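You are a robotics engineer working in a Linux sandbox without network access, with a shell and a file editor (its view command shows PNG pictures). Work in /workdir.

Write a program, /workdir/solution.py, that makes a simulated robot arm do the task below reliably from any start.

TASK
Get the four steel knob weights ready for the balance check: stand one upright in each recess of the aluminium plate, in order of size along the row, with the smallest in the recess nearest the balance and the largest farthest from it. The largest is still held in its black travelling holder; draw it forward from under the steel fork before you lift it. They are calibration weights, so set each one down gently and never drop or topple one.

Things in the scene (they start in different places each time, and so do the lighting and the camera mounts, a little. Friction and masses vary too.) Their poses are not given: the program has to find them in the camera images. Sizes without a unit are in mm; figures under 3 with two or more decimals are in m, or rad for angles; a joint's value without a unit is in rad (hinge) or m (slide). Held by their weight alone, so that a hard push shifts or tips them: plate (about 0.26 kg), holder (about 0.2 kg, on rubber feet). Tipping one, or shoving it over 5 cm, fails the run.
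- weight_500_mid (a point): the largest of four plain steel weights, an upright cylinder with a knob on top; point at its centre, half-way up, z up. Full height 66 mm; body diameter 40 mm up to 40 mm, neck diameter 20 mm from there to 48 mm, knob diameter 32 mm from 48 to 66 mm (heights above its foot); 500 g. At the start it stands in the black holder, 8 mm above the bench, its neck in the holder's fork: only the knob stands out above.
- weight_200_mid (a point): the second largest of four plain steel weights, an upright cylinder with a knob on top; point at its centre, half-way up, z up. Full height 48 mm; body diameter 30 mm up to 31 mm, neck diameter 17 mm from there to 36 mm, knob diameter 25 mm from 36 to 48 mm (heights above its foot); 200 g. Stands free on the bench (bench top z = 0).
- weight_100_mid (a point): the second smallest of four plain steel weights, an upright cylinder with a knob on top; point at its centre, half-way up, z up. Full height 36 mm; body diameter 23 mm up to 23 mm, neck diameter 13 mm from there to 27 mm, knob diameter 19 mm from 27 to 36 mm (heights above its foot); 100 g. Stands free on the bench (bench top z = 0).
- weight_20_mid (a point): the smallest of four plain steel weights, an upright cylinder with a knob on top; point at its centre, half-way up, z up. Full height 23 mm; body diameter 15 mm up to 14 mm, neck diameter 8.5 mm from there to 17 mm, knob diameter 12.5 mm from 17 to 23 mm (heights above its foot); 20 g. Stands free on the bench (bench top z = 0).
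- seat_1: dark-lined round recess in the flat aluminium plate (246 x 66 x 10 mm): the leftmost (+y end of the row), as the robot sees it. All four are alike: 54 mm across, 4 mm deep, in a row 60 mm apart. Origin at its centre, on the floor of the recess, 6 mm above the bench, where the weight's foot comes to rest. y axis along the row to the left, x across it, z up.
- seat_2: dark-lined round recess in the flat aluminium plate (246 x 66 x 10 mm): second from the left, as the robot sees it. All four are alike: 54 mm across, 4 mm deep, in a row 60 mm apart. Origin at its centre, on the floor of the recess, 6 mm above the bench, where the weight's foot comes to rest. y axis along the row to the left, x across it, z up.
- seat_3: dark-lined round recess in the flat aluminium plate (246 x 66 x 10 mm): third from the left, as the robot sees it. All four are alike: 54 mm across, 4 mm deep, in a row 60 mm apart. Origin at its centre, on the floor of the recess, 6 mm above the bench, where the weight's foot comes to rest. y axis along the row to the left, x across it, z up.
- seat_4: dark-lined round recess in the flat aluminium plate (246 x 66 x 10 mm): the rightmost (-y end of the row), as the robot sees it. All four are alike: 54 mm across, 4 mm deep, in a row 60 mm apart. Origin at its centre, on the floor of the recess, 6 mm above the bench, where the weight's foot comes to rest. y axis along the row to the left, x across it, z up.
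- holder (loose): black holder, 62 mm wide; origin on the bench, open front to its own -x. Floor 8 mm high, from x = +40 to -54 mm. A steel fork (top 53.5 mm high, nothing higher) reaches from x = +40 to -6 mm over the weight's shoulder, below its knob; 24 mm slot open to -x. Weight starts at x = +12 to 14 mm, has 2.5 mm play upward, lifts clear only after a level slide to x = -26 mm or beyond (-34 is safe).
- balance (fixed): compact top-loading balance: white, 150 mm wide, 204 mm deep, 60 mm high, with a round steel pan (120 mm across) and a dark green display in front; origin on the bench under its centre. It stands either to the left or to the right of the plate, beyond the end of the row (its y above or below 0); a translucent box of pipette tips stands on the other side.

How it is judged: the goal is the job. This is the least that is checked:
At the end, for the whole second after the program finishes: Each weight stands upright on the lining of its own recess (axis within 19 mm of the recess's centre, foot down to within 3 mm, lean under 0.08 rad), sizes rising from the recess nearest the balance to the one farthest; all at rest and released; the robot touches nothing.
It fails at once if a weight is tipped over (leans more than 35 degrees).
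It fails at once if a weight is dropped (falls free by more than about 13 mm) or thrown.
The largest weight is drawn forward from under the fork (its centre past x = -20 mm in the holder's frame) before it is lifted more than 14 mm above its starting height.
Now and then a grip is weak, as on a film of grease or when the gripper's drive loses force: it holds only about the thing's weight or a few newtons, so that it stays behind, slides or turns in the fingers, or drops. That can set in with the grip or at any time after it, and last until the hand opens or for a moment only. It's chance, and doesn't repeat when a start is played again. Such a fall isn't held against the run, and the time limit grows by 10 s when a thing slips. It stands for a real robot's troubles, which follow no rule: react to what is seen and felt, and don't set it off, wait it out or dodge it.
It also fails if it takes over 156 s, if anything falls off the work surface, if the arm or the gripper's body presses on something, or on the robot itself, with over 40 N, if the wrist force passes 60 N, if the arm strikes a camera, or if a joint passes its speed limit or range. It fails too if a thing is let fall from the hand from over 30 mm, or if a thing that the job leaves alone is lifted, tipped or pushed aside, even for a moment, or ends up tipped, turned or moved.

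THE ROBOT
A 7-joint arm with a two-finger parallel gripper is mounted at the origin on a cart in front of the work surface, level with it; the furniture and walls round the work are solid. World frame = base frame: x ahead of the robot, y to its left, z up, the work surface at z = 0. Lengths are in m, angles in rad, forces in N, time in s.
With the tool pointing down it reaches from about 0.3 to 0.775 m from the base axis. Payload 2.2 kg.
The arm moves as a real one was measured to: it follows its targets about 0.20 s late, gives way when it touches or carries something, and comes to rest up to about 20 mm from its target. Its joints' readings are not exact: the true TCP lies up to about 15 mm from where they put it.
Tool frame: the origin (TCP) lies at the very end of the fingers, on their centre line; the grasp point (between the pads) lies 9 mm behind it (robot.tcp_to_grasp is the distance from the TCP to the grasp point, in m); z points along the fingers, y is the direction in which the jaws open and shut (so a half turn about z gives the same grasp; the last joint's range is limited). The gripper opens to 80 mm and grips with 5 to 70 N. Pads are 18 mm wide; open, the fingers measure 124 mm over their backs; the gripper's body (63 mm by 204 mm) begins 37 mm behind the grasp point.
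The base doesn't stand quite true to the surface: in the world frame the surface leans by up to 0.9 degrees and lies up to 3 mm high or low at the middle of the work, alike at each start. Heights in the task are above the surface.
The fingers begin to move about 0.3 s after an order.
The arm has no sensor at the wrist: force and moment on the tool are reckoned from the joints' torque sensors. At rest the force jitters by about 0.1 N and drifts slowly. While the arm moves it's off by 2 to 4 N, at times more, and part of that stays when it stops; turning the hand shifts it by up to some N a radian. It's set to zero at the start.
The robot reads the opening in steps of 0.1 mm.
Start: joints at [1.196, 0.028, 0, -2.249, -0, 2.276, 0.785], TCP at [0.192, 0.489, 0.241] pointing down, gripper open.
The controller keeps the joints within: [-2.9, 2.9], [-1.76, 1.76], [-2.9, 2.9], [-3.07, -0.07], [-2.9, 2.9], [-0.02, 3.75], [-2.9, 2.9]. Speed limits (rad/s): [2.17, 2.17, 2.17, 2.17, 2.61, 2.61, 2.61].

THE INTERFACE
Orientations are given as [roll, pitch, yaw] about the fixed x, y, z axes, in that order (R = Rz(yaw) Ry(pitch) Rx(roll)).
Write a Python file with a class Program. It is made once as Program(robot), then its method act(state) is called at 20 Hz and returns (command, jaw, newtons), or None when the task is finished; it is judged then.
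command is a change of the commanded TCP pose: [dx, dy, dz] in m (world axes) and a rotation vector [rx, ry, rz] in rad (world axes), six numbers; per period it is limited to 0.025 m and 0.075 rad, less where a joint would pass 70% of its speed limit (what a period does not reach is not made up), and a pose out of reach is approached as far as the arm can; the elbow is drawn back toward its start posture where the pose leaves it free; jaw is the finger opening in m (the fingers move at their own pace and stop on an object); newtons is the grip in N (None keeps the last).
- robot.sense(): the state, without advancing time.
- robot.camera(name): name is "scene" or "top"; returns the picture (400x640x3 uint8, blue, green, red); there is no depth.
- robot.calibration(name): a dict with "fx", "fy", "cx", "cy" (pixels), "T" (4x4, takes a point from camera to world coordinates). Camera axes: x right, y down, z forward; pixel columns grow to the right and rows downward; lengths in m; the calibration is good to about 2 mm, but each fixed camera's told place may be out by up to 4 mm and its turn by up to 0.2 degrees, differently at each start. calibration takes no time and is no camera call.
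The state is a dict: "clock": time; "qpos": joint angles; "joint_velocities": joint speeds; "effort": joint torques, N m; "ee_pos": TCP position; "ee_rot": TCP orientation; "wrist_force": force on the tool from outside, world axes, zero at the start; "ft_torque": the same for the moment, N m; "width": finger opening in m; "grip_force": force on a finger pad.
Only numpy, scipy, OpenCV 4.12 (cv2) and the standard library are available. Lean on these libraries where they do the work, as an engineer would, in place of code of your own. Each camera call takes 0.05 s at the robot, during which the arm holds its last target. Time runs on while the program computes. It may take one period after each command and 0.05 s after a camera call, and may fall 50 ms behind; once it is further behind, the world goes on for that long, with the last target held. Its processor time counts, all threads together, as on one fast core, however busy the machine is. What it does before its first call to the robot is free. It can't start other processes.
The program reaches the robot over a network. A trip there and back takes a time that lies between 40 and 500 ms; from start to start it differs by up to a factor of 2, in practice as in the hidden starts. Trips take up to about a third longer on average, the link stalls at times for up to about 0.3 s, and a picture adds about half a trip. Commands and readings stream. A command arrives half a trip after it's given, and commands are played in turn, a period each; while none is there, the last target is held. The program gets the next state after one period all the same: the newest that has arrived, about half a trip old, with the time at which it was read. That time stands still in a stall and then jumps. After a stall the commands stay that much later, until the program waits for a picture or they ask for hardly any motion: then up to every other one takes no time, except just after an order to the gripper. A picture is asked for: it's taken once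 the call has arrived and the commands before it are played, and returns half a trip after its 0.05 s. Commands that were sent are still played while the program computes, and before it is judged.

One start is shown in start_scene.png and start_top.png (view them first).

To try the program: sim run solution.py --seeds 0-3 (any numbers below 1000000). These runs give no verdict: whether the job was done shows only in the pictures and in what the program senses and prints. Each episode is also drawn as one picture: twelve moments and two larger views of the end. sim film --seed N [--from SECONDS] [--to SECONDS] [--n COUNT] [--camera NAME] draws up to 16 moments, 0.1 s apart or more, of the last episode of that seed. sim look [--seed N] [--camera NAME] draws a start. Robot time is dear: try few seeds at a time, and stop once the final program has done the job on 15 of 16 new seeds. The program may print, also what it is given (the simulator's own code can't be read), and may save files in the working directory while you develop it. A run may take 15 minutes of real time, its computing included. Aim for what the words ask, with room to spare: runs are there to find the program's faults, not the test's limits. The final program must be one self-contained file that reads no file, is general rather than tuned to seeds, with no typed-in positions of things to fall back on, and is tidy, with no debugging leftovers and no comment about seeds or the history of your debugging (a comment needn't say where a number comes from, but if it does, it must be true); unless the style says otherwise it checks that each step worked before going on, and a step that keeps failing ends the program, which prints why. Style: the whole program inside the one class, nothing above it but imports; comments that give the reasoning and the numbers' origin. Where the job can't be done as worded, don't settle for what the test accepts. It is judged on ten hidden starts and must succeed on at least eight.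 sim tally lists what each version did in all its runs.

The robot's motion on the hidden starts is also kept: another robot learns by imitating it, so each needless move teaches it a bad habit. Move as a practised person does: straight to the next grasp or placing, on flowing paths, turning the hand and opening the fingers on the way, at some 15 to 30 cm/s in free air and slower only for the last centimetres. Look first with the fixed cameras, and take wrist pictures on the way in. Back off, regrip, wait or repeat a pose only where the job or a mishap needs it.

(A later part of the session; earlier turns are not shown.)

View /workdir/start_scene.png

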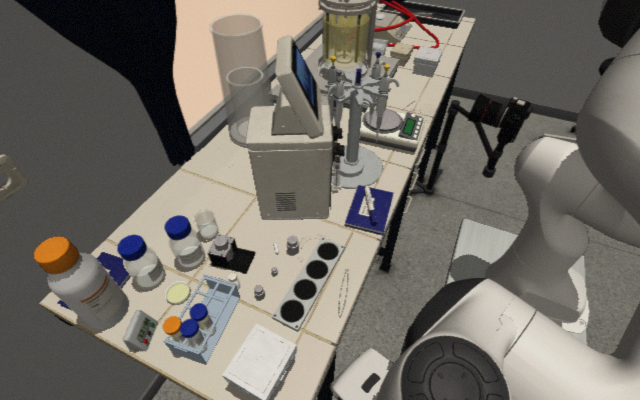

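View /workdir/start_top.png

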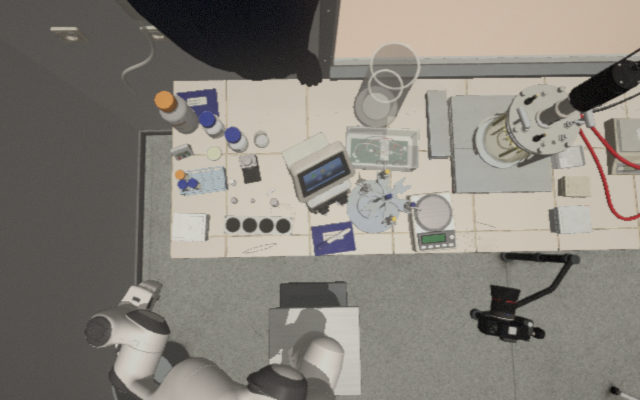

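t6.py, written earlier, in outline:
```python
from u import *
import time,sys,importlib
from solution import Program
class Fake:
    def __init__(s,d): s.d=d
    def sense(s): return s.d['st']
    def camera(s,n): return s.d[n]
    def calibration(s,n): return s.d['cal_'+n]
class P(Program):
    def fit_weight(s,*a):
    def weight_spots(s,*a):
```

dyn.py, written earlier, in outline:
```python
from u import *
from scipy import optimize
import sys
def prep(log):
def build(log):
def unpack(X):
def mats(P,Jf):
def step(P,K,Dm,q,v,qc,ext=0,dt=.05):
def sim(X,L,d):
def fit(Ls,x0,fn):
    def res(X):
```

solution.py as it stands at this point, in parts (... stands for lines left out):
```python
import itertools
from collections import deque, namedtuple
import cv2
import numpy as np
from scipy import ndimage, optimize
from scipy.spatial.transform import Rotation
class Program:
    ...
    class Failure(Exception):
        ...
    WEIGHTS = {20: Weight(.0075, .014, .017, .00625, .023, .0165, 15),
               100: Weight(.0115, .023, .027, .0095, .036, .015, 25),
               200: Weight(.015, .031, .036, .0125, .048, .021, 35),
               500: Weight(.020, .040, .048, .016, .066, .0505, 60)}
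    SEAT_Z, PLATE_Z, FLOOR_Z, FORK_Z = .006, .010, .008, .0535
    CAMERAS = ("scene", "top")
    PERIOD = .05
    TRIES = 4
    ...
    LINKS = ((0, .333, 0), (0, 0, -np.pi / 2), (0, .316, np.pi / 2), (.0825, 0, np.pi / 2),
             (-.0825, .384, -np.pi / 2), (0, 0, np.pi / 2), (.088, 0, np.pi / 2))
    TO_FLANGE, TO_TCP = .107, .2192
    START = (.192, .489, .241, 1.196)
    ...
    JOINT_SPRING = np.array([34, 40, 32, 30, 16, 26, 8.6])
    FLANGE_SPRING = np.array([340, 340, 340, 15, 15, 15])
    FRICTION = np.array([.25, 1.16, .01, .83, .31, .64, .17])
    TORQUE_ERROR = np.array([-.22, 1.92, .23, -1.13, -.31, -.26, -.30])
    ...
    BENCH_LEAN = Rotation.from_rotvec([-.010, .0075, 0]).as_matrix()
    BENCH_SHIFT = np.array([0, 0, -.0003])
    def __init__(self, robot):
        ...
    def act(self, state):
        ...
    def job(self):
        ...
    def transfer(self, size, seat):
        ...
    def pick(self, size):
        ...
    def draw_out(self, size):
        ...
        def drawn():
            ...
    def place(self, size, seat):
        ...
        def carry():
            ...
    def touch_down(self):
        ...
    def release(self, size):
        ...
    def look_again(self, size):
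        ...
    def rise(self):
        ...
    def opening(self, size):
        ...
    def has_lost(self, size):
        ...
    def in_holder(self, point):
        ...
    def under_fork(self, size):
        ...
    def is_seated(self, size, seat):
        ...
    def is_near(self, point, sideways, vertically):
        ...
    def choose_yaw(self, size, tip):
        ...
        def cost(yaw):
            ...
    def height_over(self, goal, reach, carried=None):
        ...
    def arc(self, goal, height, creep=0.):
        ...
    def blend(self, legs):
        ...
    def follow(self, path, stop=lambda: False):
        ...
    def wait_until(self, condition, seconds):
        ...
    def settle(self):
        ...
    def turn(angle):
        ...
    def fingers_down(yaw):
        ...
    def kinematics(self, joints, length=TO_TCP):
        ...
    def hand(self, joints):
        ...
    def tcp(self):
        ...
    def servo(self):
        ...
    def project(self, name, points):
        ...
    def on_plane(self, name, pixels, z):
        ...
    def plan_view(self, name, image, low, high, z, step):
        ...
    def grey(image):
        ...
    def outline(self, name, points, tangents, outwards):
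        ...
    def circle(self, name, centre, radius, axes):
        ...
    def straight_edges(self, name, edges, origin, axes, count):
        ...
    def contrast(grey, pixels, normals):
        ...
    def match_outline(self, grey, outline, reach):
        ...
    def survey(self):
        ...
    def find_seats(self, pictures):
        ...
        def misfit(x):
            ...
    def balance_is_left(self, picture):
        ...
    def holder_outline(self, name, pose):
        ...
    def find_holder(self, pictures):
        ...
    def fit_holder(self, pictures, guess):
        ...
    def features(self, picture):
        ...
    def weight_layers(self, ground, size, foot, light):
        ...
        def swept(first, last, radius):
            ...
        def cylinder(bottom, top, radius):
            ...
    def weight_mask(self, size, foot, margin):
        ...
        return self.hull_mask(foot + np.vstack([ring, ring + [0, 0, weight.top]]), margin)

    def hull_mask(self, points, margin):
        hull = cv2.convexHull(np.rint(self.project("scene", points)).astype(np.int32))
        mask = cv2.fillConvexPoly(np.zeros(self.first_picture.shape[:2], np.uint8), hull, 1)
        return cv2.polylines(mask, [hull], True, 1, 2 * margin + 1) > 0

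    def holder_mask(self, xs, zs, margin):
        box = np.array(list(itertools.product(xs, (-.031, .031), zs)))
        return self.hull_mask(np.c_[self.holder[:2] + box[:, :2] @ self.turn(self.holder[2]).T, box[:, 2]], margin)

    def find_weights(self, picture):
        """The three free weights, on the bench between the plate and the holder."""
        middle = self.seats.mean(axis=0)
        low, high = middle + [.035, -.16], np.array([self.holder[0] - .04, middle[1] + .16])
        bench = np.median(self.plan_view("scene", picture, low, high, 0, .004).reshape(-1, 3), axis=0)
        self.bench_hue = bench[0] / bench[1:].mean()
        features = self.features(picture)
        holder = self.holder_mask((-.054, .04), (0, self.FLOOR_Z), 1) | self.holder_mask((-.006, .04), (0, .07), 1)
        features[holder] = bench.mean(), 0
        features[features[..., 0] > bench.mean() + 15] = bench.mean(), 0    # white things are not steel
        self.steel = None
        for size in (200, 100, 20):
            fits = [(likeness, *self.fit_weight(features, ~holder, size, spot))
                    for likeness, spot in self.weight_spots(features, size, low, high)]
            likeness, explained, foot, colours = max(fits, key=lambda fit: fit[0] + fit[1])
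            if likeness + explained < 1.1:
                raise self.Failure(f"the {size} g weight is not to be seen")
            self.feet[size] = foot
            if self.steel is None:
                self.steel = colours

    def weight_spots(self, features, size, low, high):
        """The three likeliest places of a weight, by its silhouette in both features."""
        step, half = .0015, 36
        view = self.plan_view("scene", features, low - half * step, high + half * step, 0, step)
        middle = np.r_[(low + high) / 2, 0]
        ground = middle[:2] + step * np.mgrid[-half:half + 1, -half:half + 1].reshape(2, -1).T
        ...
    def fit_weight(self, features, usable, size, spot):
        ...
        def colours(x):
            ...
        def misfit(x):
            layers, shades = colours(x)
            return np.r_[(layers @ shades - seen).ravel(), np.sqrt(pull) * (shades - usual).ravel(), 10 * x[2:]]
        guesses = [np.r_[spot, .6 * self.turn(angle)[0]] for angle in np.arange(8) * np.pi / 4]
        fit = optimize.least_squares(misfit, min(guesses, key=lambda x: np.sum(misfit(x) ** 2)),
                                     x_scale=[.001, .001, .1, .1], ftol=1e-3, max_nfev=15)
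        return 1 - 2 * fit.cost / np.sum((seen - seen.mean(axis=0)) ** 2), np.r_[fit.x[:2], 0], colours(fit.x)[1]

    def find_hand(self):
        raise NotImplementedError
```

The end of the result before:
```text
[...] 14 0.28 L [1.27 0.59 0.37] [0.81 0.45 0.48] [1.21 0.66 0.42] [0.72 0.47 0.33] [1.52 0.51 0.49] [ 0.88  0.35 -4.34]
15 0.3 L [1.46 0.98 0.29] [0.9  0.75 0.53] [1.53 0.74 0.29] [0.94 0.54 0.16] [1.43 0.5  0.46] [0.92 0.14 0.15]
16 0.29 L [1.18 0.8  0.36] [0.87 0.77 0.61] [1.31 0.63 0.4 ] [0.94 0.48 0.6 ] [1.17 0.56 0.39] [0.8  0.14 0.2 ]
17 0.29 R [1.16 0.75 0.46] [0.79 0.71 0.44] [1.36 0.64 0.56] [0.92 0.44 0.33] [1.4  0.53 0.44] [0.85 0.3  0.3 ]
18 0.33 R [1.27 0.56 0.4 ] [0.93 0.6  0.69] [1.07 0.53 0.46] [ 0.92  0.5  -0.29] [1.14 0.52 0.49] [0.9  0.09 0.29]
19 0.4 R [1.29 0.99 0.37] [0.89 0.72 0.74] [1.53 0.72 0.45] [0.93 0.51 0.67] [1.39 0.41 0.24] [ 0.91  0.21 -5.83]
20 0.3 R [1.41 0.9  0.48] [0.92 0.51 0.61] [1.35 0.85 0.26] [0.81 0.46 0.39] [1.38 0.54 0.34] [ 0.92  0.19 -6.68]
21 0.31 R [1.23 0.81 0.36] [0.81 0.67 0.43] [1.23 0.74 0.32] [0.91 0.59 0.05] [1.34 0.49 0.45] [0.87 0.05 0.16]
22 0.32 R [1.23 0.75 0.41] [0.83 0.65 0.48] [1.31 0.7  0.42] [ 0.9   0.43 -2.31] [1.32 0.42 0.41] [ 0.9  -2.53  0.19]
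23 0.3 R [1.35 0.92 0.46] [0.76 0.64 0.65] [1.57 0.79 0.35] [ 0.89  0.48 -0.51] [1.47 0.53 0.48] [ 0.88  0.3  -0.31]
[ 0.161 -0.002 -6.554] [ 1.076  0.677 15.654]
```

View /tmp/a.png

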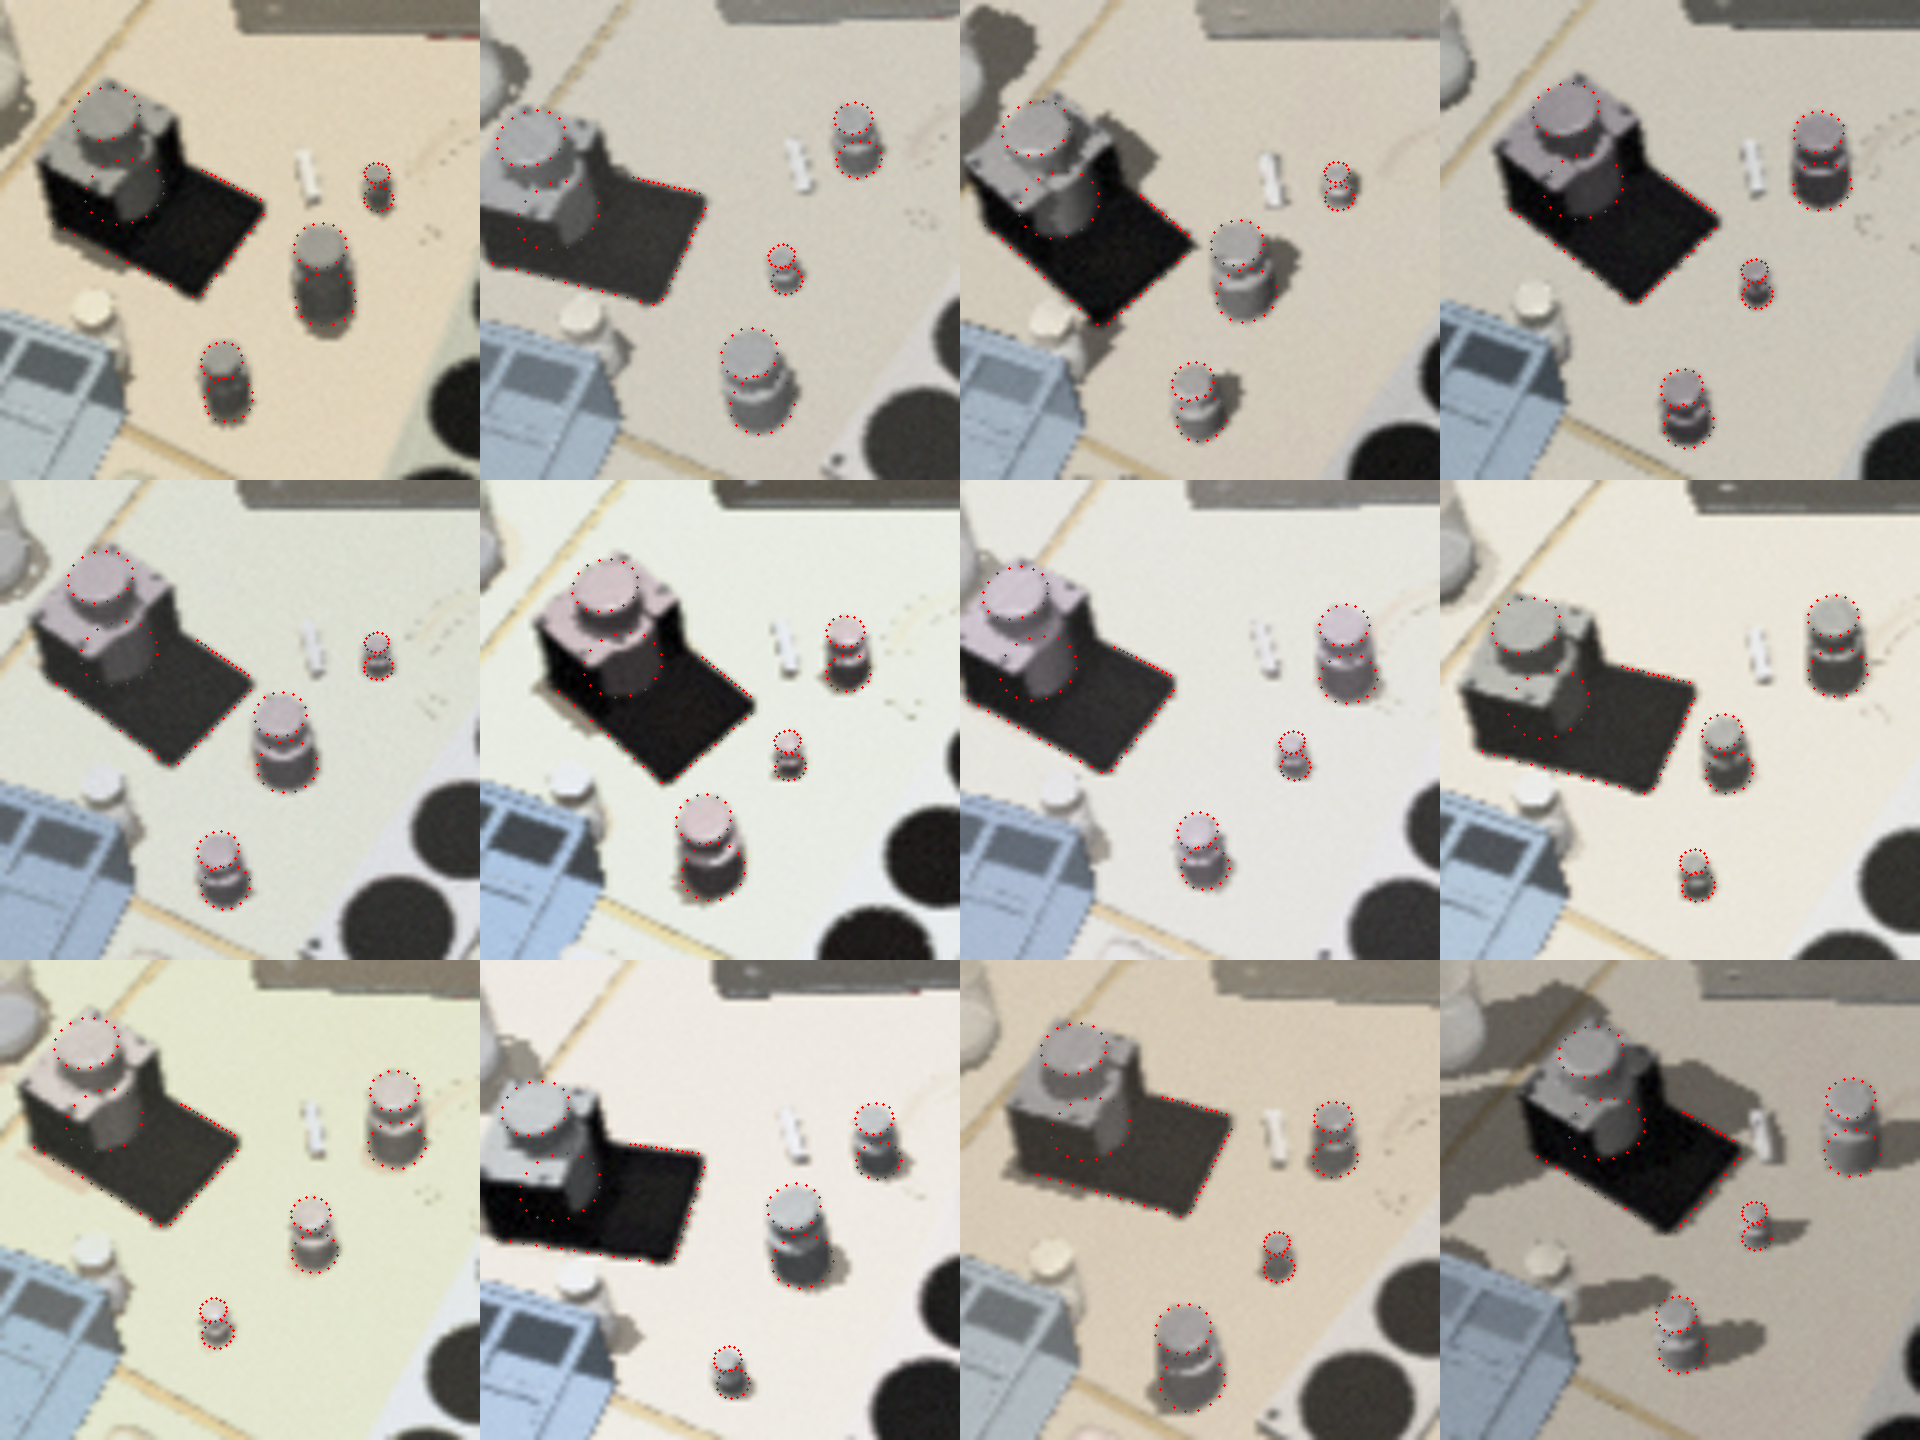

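```bash
cd /workdir; python3 - <<'E'
s=open('solution.py').read()
s=s[:s.index("    def find_hand(self):")]+'''    def support_height(self, size, place):
        """The height of what a weight at this place stands on."""
        if np.linalg.norm(self.seats - place, axis=1).min() < .029 - self.WEIGHTS[size].radius:
            return self.SEAT_Z
        along = (self.seats[0] - self.seats[3]) / .18
        offset = place - self.seats.mean(axis=0)
        if abs(offset @ along) < .123 and abs(offset @ [-along[1], along[0]]) < .033:
            return self.PLATE_Z
        x, y = self.in_holder(place)
        return self.FLOOR_Z if -.054 < x < .04 and abs(y) < .031 else 0.

    def find_dropped(self, picture, size):
        """Near where the hand last had it: the place where drawing the weight over the empty
        scene explains most of what has changed since the first picture."""
        features = self.features(picture)
        usable = ~self.holder_mask((-.006, .04), (.012, .031), (0, self.FORK_Z))    # it hides what is behind
        for other, foot in self.feet.items():
            if other != size:
                usable &= ~self.weight_mask(other, foot, 0)
        last = self.feet[size]
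        window = np.argwhere(self.weight_mask(size, last, 3))[:, ::-1] - self.project("scene", last)

        def gain(place):
            foot = np.r_[place, self.support_height(size, place)]
            pixels = np.clip(np.rint(window + self.project("scene", foot)).astype(int), 0, [639, 399])
            pixels = pixels[usable[pixels[:, 1], pixels[:, 0]]]
            seen, empty = features[pixels[:, 1], pixels[:, 0]], self.empty[pixels[:, 1], pixels[:, 0]]
            layers = self.weight_layers(self.on_plane("scene", pixels, foot[2]), size, foot, np.zeros(2))
            drawn = layers[:, :1] * empty + layers[:, 2:] @ self.steel[2:]
            before, after = (np.minimum(np.linalg.norm(seen - model, axis=1), 60) for model in (empty, drawn))
            return np.sum(before - after)
        # A loss is felt up to 0.3 s late, by when the hand may have gone 9 cm.
        offsets = np.mgrid[-.09:.091:.005, -.09:.091:.005].reshape(2, -1).T
        best = max(last[:2] + offsets[np.linalg.norm(offsets, axis=1) < .095], key=gain)
        fit = optimize.minimize(lambda place: -gain(place), best, method="Nelder-Mead",
                                options={"initial_simplex": best + [[0, 0], [.003, 0], [0, .003]],
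                                         "xatol": 1e-4, "fatol": 1})
        foot = np.r_[fit.x, self.support_height(size, fit.x)]
        if -fit.fun < 4 * np.sum(self.weight_mask(size, foot, 0) & usable):
            raise self.Failure(f"the {size} g weight is not to be seen standing anywhere near")
        return foot

    # ------------------------------------------------------------------ finding the hand

    def find_hand(self):
        """Pause once on the way in, and fit the joint readings' errors to two pictures."""
        self.jaw = self.opening(20)
        for pose in self.showing_poses()[:self.TRIES]:
            yield from self.follow(self.arc(pose, pose[2]))
            yield from itertools.repeat(None, 4)      # the arm's lag
            looks = {}
            for name in reversed(self.CAMERAS):
                looks[name] = (self.grey(self.robot.camera(name)), self.robot.sense()["qpos"])
            if self.fit_hand(looks, self.robot.sense()["width"]):
                return
        raise self.Failure("the cameras do not show the hand")

    def showing_poses(self):
        """Poses just short of the first weight, the best first: the scene camera looks at the
        black pads edge-on there, against bright bench."""
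        brightness = ndimage.minimum_filter(self.grey(self.first_picture), 9)
        eye, first = self.cal["scene"]["T"][:2, 3], self.feet[20][:2]
        ranked = []
        for offset in itertools.product(np.arange(-.07, .001, .01), np.arange(-.02, .041, .01)):
            tip = np.r_[first + offset, .085]
            yaw = np.arctan2(*(eye - tip[:2])[::-1])
            pads = tip + np.outer([-1, 1], [-np.sin(yaw), np.cos(yaw), 0]) * (self.jaw / 2 + .004)
            columns, rows = np.rint(self.project("scene", pads)).astype(int).T
            ranked.append((min(brightness[rows, columns].min(), 130) - 400 * np.linalg.norm(offset), *tip, yaw))
        return np.array(sorted(ranked, reverse=True))[::2, 1:]

    def wrist_cap(self, joints, outward=0.):
        """Centre and axes of the round dark cap on top of the wrist.

        Its lean, and its radius below, were measured in pictures; its distance from the TCP by
        touching things of known height.
        """
        tcp, axes = self.hand(joints)
        wrist = axes @ Rotation.from_euler("z", np.pi / 4 - joints[6]).as_matrix()
        return tcp + wrist @ [outward, 0, -.2932], wrist @ Rotation.from_euler("y", -.207).as_matrix()

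    def pad_outline(self, joints, width):
        """Sides and tips of the two pads (8 mm thick), on the face toward the scene camera."""
        tcp, axes = self.hand(joints)
        near = .009 * np.sign(axes[:, 0] @ (self.cal["scene"]["T"][:3, 3] - tcp))
        edges = []
        for side in (-1, 1):
            inner, outer = side * width / 2, side * (width / 2 + .008)
            tip = ((near, inner + side * .002, 0), (near, outer - side * .002, 0), (0, 0, 1))
            edges += [((near, inner, -.002), (near, inner, -.016), (0, -side, 0)),
                      ((near, outer, -.002), (near, outer, -.016), (0, side, 0)), tip, tip]
        return self.straight_edges("scene", edges, tcp, axes, 4)

    def fit_hand(self, looks, width):
        """The cap, in both cameras, gives the height. The pads give the place, in the same camera
        that placed the weights, so that its calibration error drops out."""
        caps, pads = {}, []
        for name, (grey, joints) in looks.items():
            centre, axes = self.wrist_cap(joints)
            shift, score = self.match_outline(grey, self.circle(name, centre, .0338, axes), 14)
            if score < 3:
                return False
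            caps[name] = self.project(name, centre) + shift
        grey, joints = looks["scene"]

        def misfit(x):
            """x: the joints' errors, and how far the leaning cap sits off the hand's axis."""
            errors = [self.project(name, self.wrist_cap(looks[name][1] + x[:7], x[7])[0]) - caps[name] for name in caps]
            errors += [self.project("scene", self.hand(joints + x[:7])[0]) - pixel for pixel in pads]
            return np.r_[x / .004, np.ravel(errors) / .25]
        x = optimize.least_squares(misfit, np.zeros(8), x_scale=.004).x
        shift, score = self.match_outline(grey, self.pad_outline(joints + x[:7], width), 4)
        pads.append(self.project("scene", self.hand(joints + x[:7])[0]) + shift)
        fit = optimize.least_squares(misfit, x, x_scale=.004)
        if score < 2.5 or np.abs(fit.fun[8:]).max() > 6:
            return False
        self.joint_error = fit.x[:7]
        return True
'''
s=s.replace('''    def holder_mask(self, xs, zs, margin):
        box = np.array(list(itertools.product(xs, (-.031, .031), zs)))
        return self.hull_mask(np.c_[self.holder[:2] + box[:, :2] @ self.turn(self.holder[2]).T, box[:, 2]], margin)''','''    def holder_mask(self, xs, ys, zs, margin=0):
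        """The pixels of a box given in the holder's frame."""
        box = np.array(list(itertools.product(xs, ys, zs)))
        return self.hull_mask(np.c_[self.holder[:2] + box[:, :2] @ self.turn(self.holder[2]).T, box[:, 2]], margin)''')
s=s.replace('''        holder = self.holder_mask((-.054, .04), (0, self.FLOOR_Z), 1) | self.holder_mask((-.006, .04), (0, .07), 1)
''','''        sides = (-.031, .031)
        floor = self.holder_mask((-.054, .04), sides, (0, self.FLOOR_Z), 1)
        holder = floor | self.holder_mask((-.006, .04), sides, (0, self.FORK_Z), 1)
        self.empty = features.copy()
''')
s=s.replace('''                self.steel = colours

''','''                self.steel = colours
            self.empty[self.weight_mask(size, foot, 1)] = colours[0]
        # With the largest painted out too, this is the empty scene that find_dropped needs.
        largest = self.weight_mask(500, self.feet[500], 0)
        self.empty[largest & holder] = np.median(self.empty[floor], axis=0)
        self.empty[largest & self.holder_mask((-.006, .04), sides, [self.FORK_Z])] = self.steel[2]

''',1)
open('solution.py','w').write(s)
E
cat > t7.py <<'E'
from t6 import *
class Q(P):
    def match_outline(s,*a):
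        r=super().match_outline(*a);s.ms.append(round(float(r[1]),1));return r
for f in sorted(glob.glob('ex/e2*')):
    log,Ps=pickle.load(open(f,'rb'));v=Q(Fake(Ps[0]));v.sc={};v.ms=[];v.survey()
    for d in Ps[1:4]:
        v.ms=[];t=time.time();ok=v.fit_hand({c:(v.grey(d[c]),d['st']['qpos']) for c in v.CAMERAS},d['st']['width'])
        print(ok,v.ms,(v.joint_error*1000).round(1),*[((v.hand(e['st']['qpos']+v.joint_error)[0]-v.hand(e['st']['qpos'])[0])*1000).round(1) for e in (Ps[3],)],'touch z',[round(v.hand(e['st']['qpos']+v.joint_error)[0][2]*1000,1).item() for e in Ps[4:]],round(time.time()-t,2))
for i,d in enumerate(load()):
    v=P(Fake(d));v.sc={};v.survey();F=dict(v.feet);r=[]
    for s in F:
        v.feet=dict(F);v.feet[s]=F[s]+[-.03,.012,.02];t=time.time()
        try:r.append(((v.find_dropped(d['scene'],s)-F[s])*1000).round(1))
        except v.Failure as e:r.append('fail')
    v.feet=F;v.jaw=.035
    print(i,*r,round(time.time()-t,2),v.showing_poses()[0]-[*F[20][:2],0,0])
E
OMP_NUM_THREADS=1 python3 t7.py
```

```bash
cd /workdir; cat > off.py <<'E'
# Offline stand-in: fitted arm model + link delay + simple gripper, checked against a hand-measured clutter map.
from t6 import *
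import dyn,sys
X=np.load('dyn.npy')[None,:26];PP=dyn.unpack(X)
DQ=np.array([0,.006,0,-.006,0,.004,0])
INS=np.array([[.645,.085],[.49,.008],[.60,-.2],[.76,-.13]],np.float32)
def rectgap(c,yaw,half,pt):
    o=np.abs((pt-c)@Program.turn(yaw))-half;return np.linalg.norm(np.maximum(o,0))+min(o.max(),0)
def run(d,delay,rng=None,verbose=False):
    v=P(Fake(d));v.sc={}
    def fh(looks,w): v.joint_error=DQ;return True
    v.fit_hand=fh
    sv=v.survey
    def survey():
        sv()
        if rng is not None:
            sl=rng.permutation([.138,.21,.28])
            for s,y in zip((20,100,200),sl): v.feet[s]=np.array([rng.uniform(.515,.546),y+rng.uniform(-.009,.009),0])
            if rng.random()<.5: v.seats=v.seats[::-1]
            corners = v.holder[:2] + np.array([[.04, .031], [.04, -.031]]) @ v.turn(v.holder[2]).T
            ends = v.seats[[0, 3]] + .55 * (v.seats[[0, 3]] - v.seats[[1, 2]])
            v.free_area = cv2.convexHull(np.vstack([[0, 0], ends, corners, *(f[:2] for f in v.feet.values())]).astype(np.float32))
        W.update({s:f.copy() for s,f in v.feet.items()})
    v.survey=survey;W={}
    q=d['st']['qpos'][None].copy();vel=0*q;q0=np.array([1.196,.028,0,-2.249,0,2.276,.785]);qc=q0.copy()
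    p=np.array([.192,.489,.241]);R=Ro.from_euler('xyz',[np.pi,0,1.196]);Q=[];J_=[];w=.08;held=None;gf=0;st=d['st'];G={};L=[];k=0;mx=0
    while True:
        r=v.act(st)
        if r is None:break
        mx=max(mx,np.linalg.norm(r[0][3:]));Q.append(r);k+=1
        if len(Q)>delay:
            c,jaw,N=Q.pop(0);p=p+c[:3];R=Ro.from_rotvec(c[3:])*R;J_.append((jaw,N))
        for i in range(2):
            a,B,J=fk(qc);Jp=np.linalg.pinv(J);qc=qc+Jp@np.r_[p-a,(R*Ro.from_matrix(B).inv()).as_rotvec()]+.02*(np.eye(7)-Jp@J)@(q0-qc)
        tcp,ax=v.hand(q[0]+DQ);yaw=np.arctan2(ax[1,0],ax[0,0]);fz=0
        for sub in range(1):
            K,Dm=dyn.mats(PP,fk(q[0],.107)[2]);J=fk(q[0])[2];qn,vn=dyn.step(PP,K,Dm,q,vel,qc[None],-J[2]*(held or 0)*.00981)
            if held:
                ft=v.hand(qn[0]+DQ)[0]+rel;sup=v.support_height(held,ft[:2])
                if ft[2]<sup and sup-ft[2]<.003 :
                    lo,hi=0,40
                    for i in range(10):
                        fz=(lo+hi)/2;qn,vn=dyn.step(PP,K,Dm,q,vel,qc[None],J[2]*(fz-held*.00981))
                        if (v.hand(qn[0]+DQ)[0]+rel)[2]<sup:lo=fz
                        else:hi=fz
                    if sup==.006 and not landed: landed=True;L.append('land v%.0f'%(-(J[2]@vel[0])*1000))
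            q,vel=qn,vn
        if len(J_)>6:
            jaw,N=J_.pop(0);w+=np.clip(jaw-w,-.004,.004);gf=0
            for s,f in W.items():
                Wt=v.WEIGHTS[s];dia=2*(Wt.radius if tcp[2]-f[2]<Wt.shoulder else Wt.knob)
                if np.linalg.norm(f[:2]-tcp[:2])<.01 and tcp[2]<f[2]+Wt.top and w<=dia:
                    w=dia;gf=N
                    if not held: held=s;rel=f-tcp;landed=False;L.append('| %d y%.0f %s'%(s,np.degrees(yaw),((-rel-[0,0,Wt.tip])*1000).round(1)))
            if held and not gf:
                L.append('y%.0f %s'%(np.degrees(yaw),((W[held][:2]-v.seats[list(v.WEIGHTS).index(held)])*1000).round(1)));held=None
        if held: W[held]=v.hand(q[0]+DQ)[0]+rel
        def note(n,lat,vert): G[n]=min(G.get(n,1),max(lat,vert))
        body=np.array([.0315,.102]);fing=np.array([.011,w/2+.022]);c=tcp[:2];zb=tcp[2]+.046
        cs=c+(body*[[1,1],[1,-1],[-1,1],[-1,-1]])@v.turn(yaw).T
        note('instr',min(min(-cv2.pointPolygonTest(INS,x.tolist(),True) for x in cs),rectgap(c,yaw,body,INS[0]),rectgap(c,yaw,body,INS[1])),-1)
        note('bottle',rectgap(c,yaw,body,np.array([.735,.262]))-.03,zb-.145)
        note('beaker',rectgap(c,yaw,body,np.array([.745,.18]))-.027,zb-.08)
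        note('bal',min(rectgap(c,yaw,body,np.array([x,.35])) for x in np.arange(.34,.55,.02)),zb-.055)
        note('rack',min(rectgap(c,yaw,body,np.array([x,.305])) for x in np.arange(.57,.66,.02)),zb-.05)
        note('vial',rectgap(c,yaw,fing,np.array([.598,.283]))-.011,tcp[2]-.04)
        for s,f in W.items():
            Wt=v.WEIGHTS[s]
            if s==held:continue
            note('body-w',rectgap(c,yaw,body,f[:2])-Wt.knob,zb-f[2]-Wt.top)
            if np.linalg.norm(c-f[:2])>.004: note('fing-w',rectgap(c,yaw,fing,f[:2])-Wt.radius,tcp[2]-f[2]-Wt.top)
            if held: note('w-w',np.linalg.norm(W[held][:2]-f[:2])-Wt.radius-v.WEIGHTS[held].radius,W[held][2]-f[2]-Wt.top)
        if held and held!=500: note('w-vial',np.linalg.norm(W[held][:2]-[.598,.283])-.011-v.WEIGHTS[held].radius,W[held][2]-.04)
        st=dict(clock=k*.05,qpos=q[0].copy(),width=w,grip_force=gf,wrist_force=np.array([0,0,fz]))
    return k*.05,G,L,mx
if __name__=='__main__':
    import io,contextlib,multiprocessing as mp
    D=load()
    def one(i):
        b=io.StringIO()
        with contextlib.redirect_stdout(b): T,G,L,mx=run(D[i%24],[4,4,8][i%3],np.random.default_rng(i) if i>=24 else None)
        return i,T,G,L,mx,[l for l in b.getvalue().splitlines() if 'seated' not in l]
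    R=mp.get_context('fork').Pool(4).map(one,range(int(sys.argv[1])))
    for i,T,G,L,mx,msg in R[:9]: print(i,round(T,1),round(mx,3),*L,msg)
    print([(r[0],r[5]) for r in R if r[5]])
    for n in R[0][2]: print(n,sorted((round(r[2][n]*1000),r[0]) for r in R)[:6])
E
time OMP_NUM_THREADS=1 python3 off.py 48
```

```text
True [7.5, 6.5, 7.2] [ 3.8 11.5  4.9 -1.7  0.7  1.   0. ] [-4.7  3.9 -7.1] touch z [9.6, 81.4] 0.04
True [7.7, 5.6, 7.8] [ 3.4 12.3  3.9 -2.6 -0.3  0.5  0. ] [-5.1  2.9 -7.9] touch z [9.0, 80.4] 0.04
True [8.7, 6.2, 4.9] [ 3.4 11.5  5.3 -1.9  2.1  1.   0. ] [-4.8  4.  -7.1] touch z [9.5, 81.3] 0.04
True [6.7, 6.6, 4.5] [ 1.1  5.2  3.  -8.   2.2 -3.2  0. ] [-6.3  0.8 -6.2] touch z [10.7, 82.8] 0.04
True [6.7, 6.7, 4.2] [ 1.3  5.1  2.9 -8.7  1.7 -3.5  0. ] [-6.7  0.7 -6.4] touch z [10.5, 82.5] 0.04
True [7.9, 6.7, 4.5] [ 1.1  5.6  2.3 -7.2  1.4 -2.7  0. ] [-5.8  0.4 -6.1] touch z [10.7, 82.8] 0.04
True [6.5, 6.5, 4.7] [ 1.4  9.6  0.5 -5.8 -1.9 -1.2  0. ] [-5.4 -0.6 -7.6] touch z [6.5, 74.7] 0.04
True [6.7, 6.7, 4.4] [ 1.5  9.8  1.  -5.8 -1.3 -1.3  0. ] [-5.6 -0.3 -7.8] touch z [6.4, 74.4] 0.04
True [8.0, 6.4, 8.0] [ 1.6  9.8 -0.  -3.6 -2.5 -0.1  0. ] [-4.1 -0.5 -6.9] touch z [7.0, 75.5] 0.04
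True [7.0, 6.6, 8.9] [ 3.3 11.6  3.3 -2.8 -0.7  0.5  0. ] [-4.9  2.5 -7.6] touch z [9.2, 74.6] 0.04
True [7.1, 6.3, 7.2] [ 3.1 11.7  3.1 -4.3 -0.9 -0.4  0. ] [-5.8  2.  -8.3] touch z [8.7, 73.8] 0.04
True [8.2, 6.6, 9.1] [ 3.3 12.4  3.6 -2.   0.1  1.2  0. ] [-4.6  2.8 -7.7] touch z [9.1, 74.4] 0.04
0 [ 1.2 -0.1  0. ] [-0.5  0.7  0. ] [ 0.6 -0.9  0. ] [-0.6  0.7  0. ] 0.32 [0.    0.    0.085 2.112]
1 [0.7 0.6 0. ] [-0.1  0.1  0. ] [ 0. -0.  0.] [-0.1  0.   0. ] 0.32 [-0.01   0.01   0.085  2.237]
2 [0.2 2.  0. ] [-0.4  0.   0. ] [-0.6  0.1  0. ] [-0.4 -0.6  0. ] 0.32 [0.    0.    0.085 2.164]
3 [ 0.3 -0.2  0. ] [ 0.  -0.1  0. ] [ 0.3 -0.2  0. ] [ 0.3 -0.7  0. ] 0.32 [-0.03   0.01   0.085  2.169]
4 [1.3 0.2 0. ] [-0.1  0.2  0. ] [-0.1 -0.   0. ] [-0.1  0.1  0. ] 0.32 [0.    0.    0.085 2.113]
5 [-1.   0.4  0. ] [-0.2 -0.4  0. ] [-0.2 -0.1  0. ] [-0.2  0.   0. ] 0.32 [-0.03  -0.01   0.085  2.129]
6 [ 1.2 -0.2  0. ] [ 0.1 -0.   0. ] [0.1 0.  0. ] [-0.1 -0.   0. ] 0.32 [0.    0.03  0.085 2.187]
7 [ 0.8 -0.6  0. ] [-0.2  0.   0. ] [-0.1  0.1  0. ] [-0.1  0.   0. ] 0.33 [0.    0.02  0.085 2.354]
8 [-0.5  0.1  0. ] [-0.   0.1  0. ] [-0.1 -0.   0. ] [ 0.  -0.1  0. ] 0.33 [0.    0.    0.085 2.34 ]
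9 [ 0.4 -0.4  0. ] [-0.2  0.2  0. ] [-0.5  0.4  0. ] [0.3 0.  0. ] 0.34 [0.    0.01  0.085 2.299]
10 [0.4 0.3 0. ] [-0.2 -0.1  0. ] [0.  0.1 0. ] [ 0.1 -0.3  0. ] 0.32 [-0.01   0.02   0.085  2.232]
11 [2.3 0.9 0. ] [-0.5  0.1  0. ] [-0.5 -0.3  0. ] [-0.6  0.2  0. ] 0.32 [-0.07   0.     0.085  2.098]
12 [ 1.1 -0.7  0. ] [-0.3  0.2  0. ] [-0.5  1.   0. ] [-0.6  1.2  0. ] 0.33 [-0.03   0.01   0.085  2.296]
13 [1.8 1.8 0. ] [-0.5 -0.3  0. ] [0.  0.1 0. ] [-0.5 -0.3  0. ] 0.32 [-0.01   0.     0.085  2.23 ]
14 [ 0.2 -0.2  0. ] [-0.3  0.4  0. ] [0.  0.3 0. ] [-0.5  0.3  0. ] 0.32 [0.    0.    0.085 2.153]
15 [ 0.1 -1.3  0. ] [-0.4  0.6  0. ] [-0.4  0.6  0. ] [-0.2  0.6  0. ] 0.33 [0.    0.02  0.085 2.346]
16 [ 1.9 -0.6  0. ] [-0.4  0.4  0. ] [-0.5  0.8  0. ] [-0.6  0.5  0. ] 0.32 [0.    0.    0.085 2.148]
17 [1.2 0.1 0. ] [-0.5 -0.   0. ] [-0.6  0.3  0. ] [-0.6  0.   0. ] 0.32 [0.    0.    0.085 2.192]
18 [1.6 1.3 0. ] [-0.4 -0.2  0. ] [-0.1 -0.5  0. ] [ 0.  -0.9  0. ] 0.32 [ 0.    -0.01   0.085  2.193]
19 [ 1.8 -0.6  0. ] [-0.3  0.3  0. ] [-0.2  0.2  0. ] [-0.7  0.2  0. ] 0.33 [0.    0.01  0.085 2.335]
20 [ 1.4 -0.5  0. ] [-0.4  0.5  0. ] [-0.7  0.9  0. ] [-0.4  0.6  0. ] 0.33 [-0.01   0.01   0.085  2.335]
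21 [0.1 1.3 0. ] [-0.9  0.1  0. ] [-0.5  0.   0. ] [-1.   0.2  0. ] 0.32 [-0.02   0.02   0.085  2.221]
22 [ 2.  -0.1  0. ] [-0.5  0.4  0. ] [-0.8  0.5  0. ] [-0.7  0.5  0. ] 0.32 [-0.01   0.02   0.085  2.199]
23 [1.9 0.3 0. ] [-0.7  0.6  0. ] [ 0.6 -0.5  0. ] [ 0.4 -0.5  0. ] 0.33 [0.    0.01  0.085 2.278]
```

```text
0 32.6 0.054 | 20 y117 [ 3.4  1.1 -0.5] land v33 y99 [-0.3  1.1] | 100 y84 [-0.4  2.1 -2.5] land v38 y84 [ 2.7 -0.6] | 200 y54 [ 0.1  1.3 -3.3] land v44 y54 [3.  0.4] | 500 y42 [-0.5  0.8 -4.2] land v44 y99 [8.1 1.6] ['500 g: it did not land as expected; looking again', 'Stopped: the 500 g weight is not to be seen standing anywhere near']
1 33.2 0.056 | 20 y129 [ 2.   2.3 -0.3] land v31 y105 [-0.6 -1. ] | 100 y117 [ 0.6  1.3 -1.4] land v36 y117 [ 1.8 -0.1] | 200 y84 [ 0.1  0.4 -2.7] land v42 y84 [4.1 1.3] | 500 y42 [-0.4  0.9 -4.2] land v42 y108 [8.7 1.2] ['500 g: it did not land as expected; looking again', 'Stopped: the 500 g weight is not to be seen standing anywhere near']
2 34.4 0.048 | 20 y123 [ 4.1  1.7 -1.3] land v32 y105 [-1.8  0.6] | 100 y78 [ 0.9  2.9 -2.6] land v39 y78 [ 1.7 -1.3] | 200 y54 [ 2.3  0.6 -3.2] land v7 y54 [-1.6  0.8] | 500 y42 [-0.2  1.5 -1.8] land v41 y102 [4.4 1.1] []
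3 34.2 0.059 | 20 y48 [1.5 1.3 0.2] land v27 y108 [ 0.4 -0.2] | 100 y78 [-0.2  0.5 -1.7] land v37 y78 [2.6 0.8] | 200 y90 [ 0.2  1.5 -2.9] land v44 y90 [ 2.8 -0.5] | 500 y42 [-0.6  0.5 -4.4] land v45 y105 [9.3 1.7] ['500 g: it did not land as expected; looking again', 'Stopped: the 500 g weight is not to be seen standing anywhere near']
4 32.4 0.058 | 20 y120 [ 3.6  2.1 -0.7] land v32 y102 [-1.4 -0.6] | 100 y72 [-0.5  0.7 -2.4] land v41 y78 [3.  0.1] | 200 y45 [ 0.3  1.6 -3.1] land v41 y45 [3.8 0.6] | 500 y42 [-0.5  0.9 -3.9] land v42 y102 [8.3 1.3] ['500 g: it did not land as expected; looking again', 'Stopped: the 500 g weight is not to be seen standing anywhere near']
5 34.1 0.059 | 20 y45 [1.9 1.8 0. ] land v24 y99 [ 0.6 -0.6] | 100 y84 [ 1.8  1.1 -1.7] land v36 y84 [0.3 0.6] | 200 y81 [ 0.9  1.6 -3. ] land v40 y81 [3.5 0.8] | 500 y42 [-0.1  2.5 -4.8] land v51 y99 [7.7 0.7] []
6 32.5 0.048 | 20 y126 [ 2.2  2.3 -0.2] land v29 y102 [-0.8 -0.8] | 100 y78 [ 0.1  1.6 -2.3] land v33 y78 [ 1.8 -0.4] | 200 y93 [ 0.6  0.5 -2.2] land v38 y93 [2.  0.5] | 500 y42 [-0.6  0.9 -4.2] land v50 y102 [8.8 1.2] ['500 g: it did not land as expected; looking again', 'Stopped: the 500 g weight is not to be seen standing anywhere near']
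7 33.1 0.059 | 20 y98 [1.  2.8 0.2] land v28 y105 [ 1.5 -2.2] | 100 y138 [ 0.7  0.8 -2.7] land v38 y138 [2.1 0.4] | 200 y117 [ 0.3  1.9 -2.9] land v45 y117 [3.4 0.2] | 500 y42 [ 0.4  1.6 -2.7] land v36 y102 [4.6 1.7] ['500 g: it did not land as expected; looking again', 'Stopped: the 500 g weight is not to be seen standing anywhere near']
8 34.2 0.059 | 20 y72 [0.5 2.9 0.3] land v28 y102 [ 1.2 -2.1] | 100 y99 [ 1.5  1.1 -1.5] land v37 y99 [0.3 0.3] | 200 y102 [ 1.9  0.8 -2. ] land v37 y102 [0.5 1.1] | 500 y42 [ 1.6  0.4 -4.7] land v30 y96 [2.6 2.2] []
[(0, ['500 g: it did not land as expected; looking again', 'Stopped: the 500 g weight is not to be seen standing anywhere near']), (1, ['500 g: it did not land as expected; looking again', 'Stopped: the 500 g weight is not to be seen standing anywhere near']), (3, ['500 g: it did not land as expected; looking again', 'Stopped: the 500 g weight is not to be seen standing anywhere near']), (4, ['500 g: it did not land as expected; looking again', 'Stopped: the 500 g weight is not to be seen standing anywhere near']), (6, ['500 g: it did not land as expected; looking again', 'Stopped: the 500 g weight is not to be seen standing anywhere near']), (7, ['500 g: it did not land as expected; looking again', 'Stopped: the 500 g weight is not to be seen standing anywhere near']), (9, ['500 g: it did not land as expected; looking again', 'Stopped: the 500 g weight is not to be seen standing anywhere near']), (10, ['500 g: it did not land as expected; looking again', 'Stopped: the 500 g weight is not to be seen standing anywhere near']), (12, ['500 g: it did not land as expected; looking again', 'Stopped: the 500 g weight is not to be seen standing anywhere near']), (13, ['500 g: it did not land as expected; looking again', 'Stopped: the 500 g weight is not to be seen standing anywhere near']), (15, ['500 g: it did not land as expected; looking again', 'Stopped: the 500 g weight is not to be seen standing anywhere near']), (16, ['500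 g: it did not land as expected; looking again', 'Stopped: the 500 g weight is not to be seen standing anywhere near']), (18, ['500 g: it did not land as expected; looking again', 'Stopped: the 500 g weight is not to be seen standing anywhere near']), (19, ['500 g: it did not land as expected; looking again', 'Stopped: the 500 g weight is not to be seen standing anywhere near']), (21, ['500 g: it did not land as expected; looking again', 'Stopped: the 500 g weight is not to be seen standing anywhere near']), (22, ['500 g: it did not land as expected; looking again', 'Stopped: the 500 g weight is not to be seen standing anywhere near']), (24, ['500 g: it did not land as expected; looking again', 'Stopped: the 500 g weight is not to be seen standing anywhere near']), (25, ['500 g: it did not land as expected; looking again', 'Stopped: the 500 g weight is not to be seen standing anywhere near']), (27, ['500 g: it did not land as expected; looking again', 'Stopped: the 500 g weight is not to be seen standing anywhere near']), (28, ['500 g: it did not land as expected; looking again', 'Stopped: the 500 g weight is not to be seen standing anywhere near']), (30, ['500 g: it did not land as expected; looking again', 'Stopped: the 500 g weight is not to be seen standing anywhere near']), (31, ['500 g: it did not land as expected; looking again', 'Stopped: the 500 g weight is not to be seen standing anywhere near']), (33, ['500 g: it did not land as expected; looking again', 'Stopped: the 500 g weight is not to be seen standing anywhere near']), (34, ['500 g: it did not land as expected; looking again', 'Stopped: the 500 g weight is not to be seen standing anywhere near']), (36, ['500 g: it did not land as expected; looking again', 'Stopped: the 500 g weight is not to be seen standing anywhere near']), (37, ['500 g: it did not land as expected; looking again', 'Stopped: the 500 g weight is not to be seen standing anywhere near']), (39, ['500 g: it did not land as expected; looking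 again', 'Stopped: the 500 g weight is not to be seen standing anywhere near']), (40, ['500 g: it did not land as expected; looking again', 'Stopped: the 500 g weight is not to be seen standing anywhere near']), (43, ['500 g: it did not land as expected; looking again', 'Stopped: the 500 g weight is not to be seen standing anywhere near']), (45, ['500 g: it did not land as expected; looking again', 'Stopped: the 500 g weight is not to be seen standing anywhere near']), (46, ['500 g: it did not land as expected; looking again', 'Stopped: the 500 g weight is not to be seen standing anywhere near'])]
instr [(0, 4), (1, 10), (1, 14), (1, 43), (3, 15), (6, 34)]
bottle [(17, 22), (17, 46), (18, 9), (18, 33), (19, 1), (20, 25)]
beaker [(6, 23), (6, 41), (6, 47), (7, 0), (7, 1), (7, 6)]
bal [(7, 4), (7, 24), (8, 29), (8, 35), (8, 46), (9, 23)]
rack [(7, 13), (7, 18), (7, 21), (7, 24), (7, 27), (7, 39)]
vial [(-5, 37), (-4, 40), (-2, 30), (1, 33), (2, 5), (4, 46)]
body-w [(6, 0), (7, 27), (7, 28), (8, 11), (8, 21), (8, 30)]
fing-w [(-29, 5), (-29, 14), (-29, 41), (-28, 0), (-28, 1), (-28, 3)]
w-w [(7, 29), (8, 1), (8, 9), (8, 10), (8, 19), (8, 40)]
w-vial [(23, 37), (26, 40), (28, 30), (29, 33), (31, 5), (33, 8)]

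real	0m31.453s
user	2m2.506s
sys	0m0.433s
```

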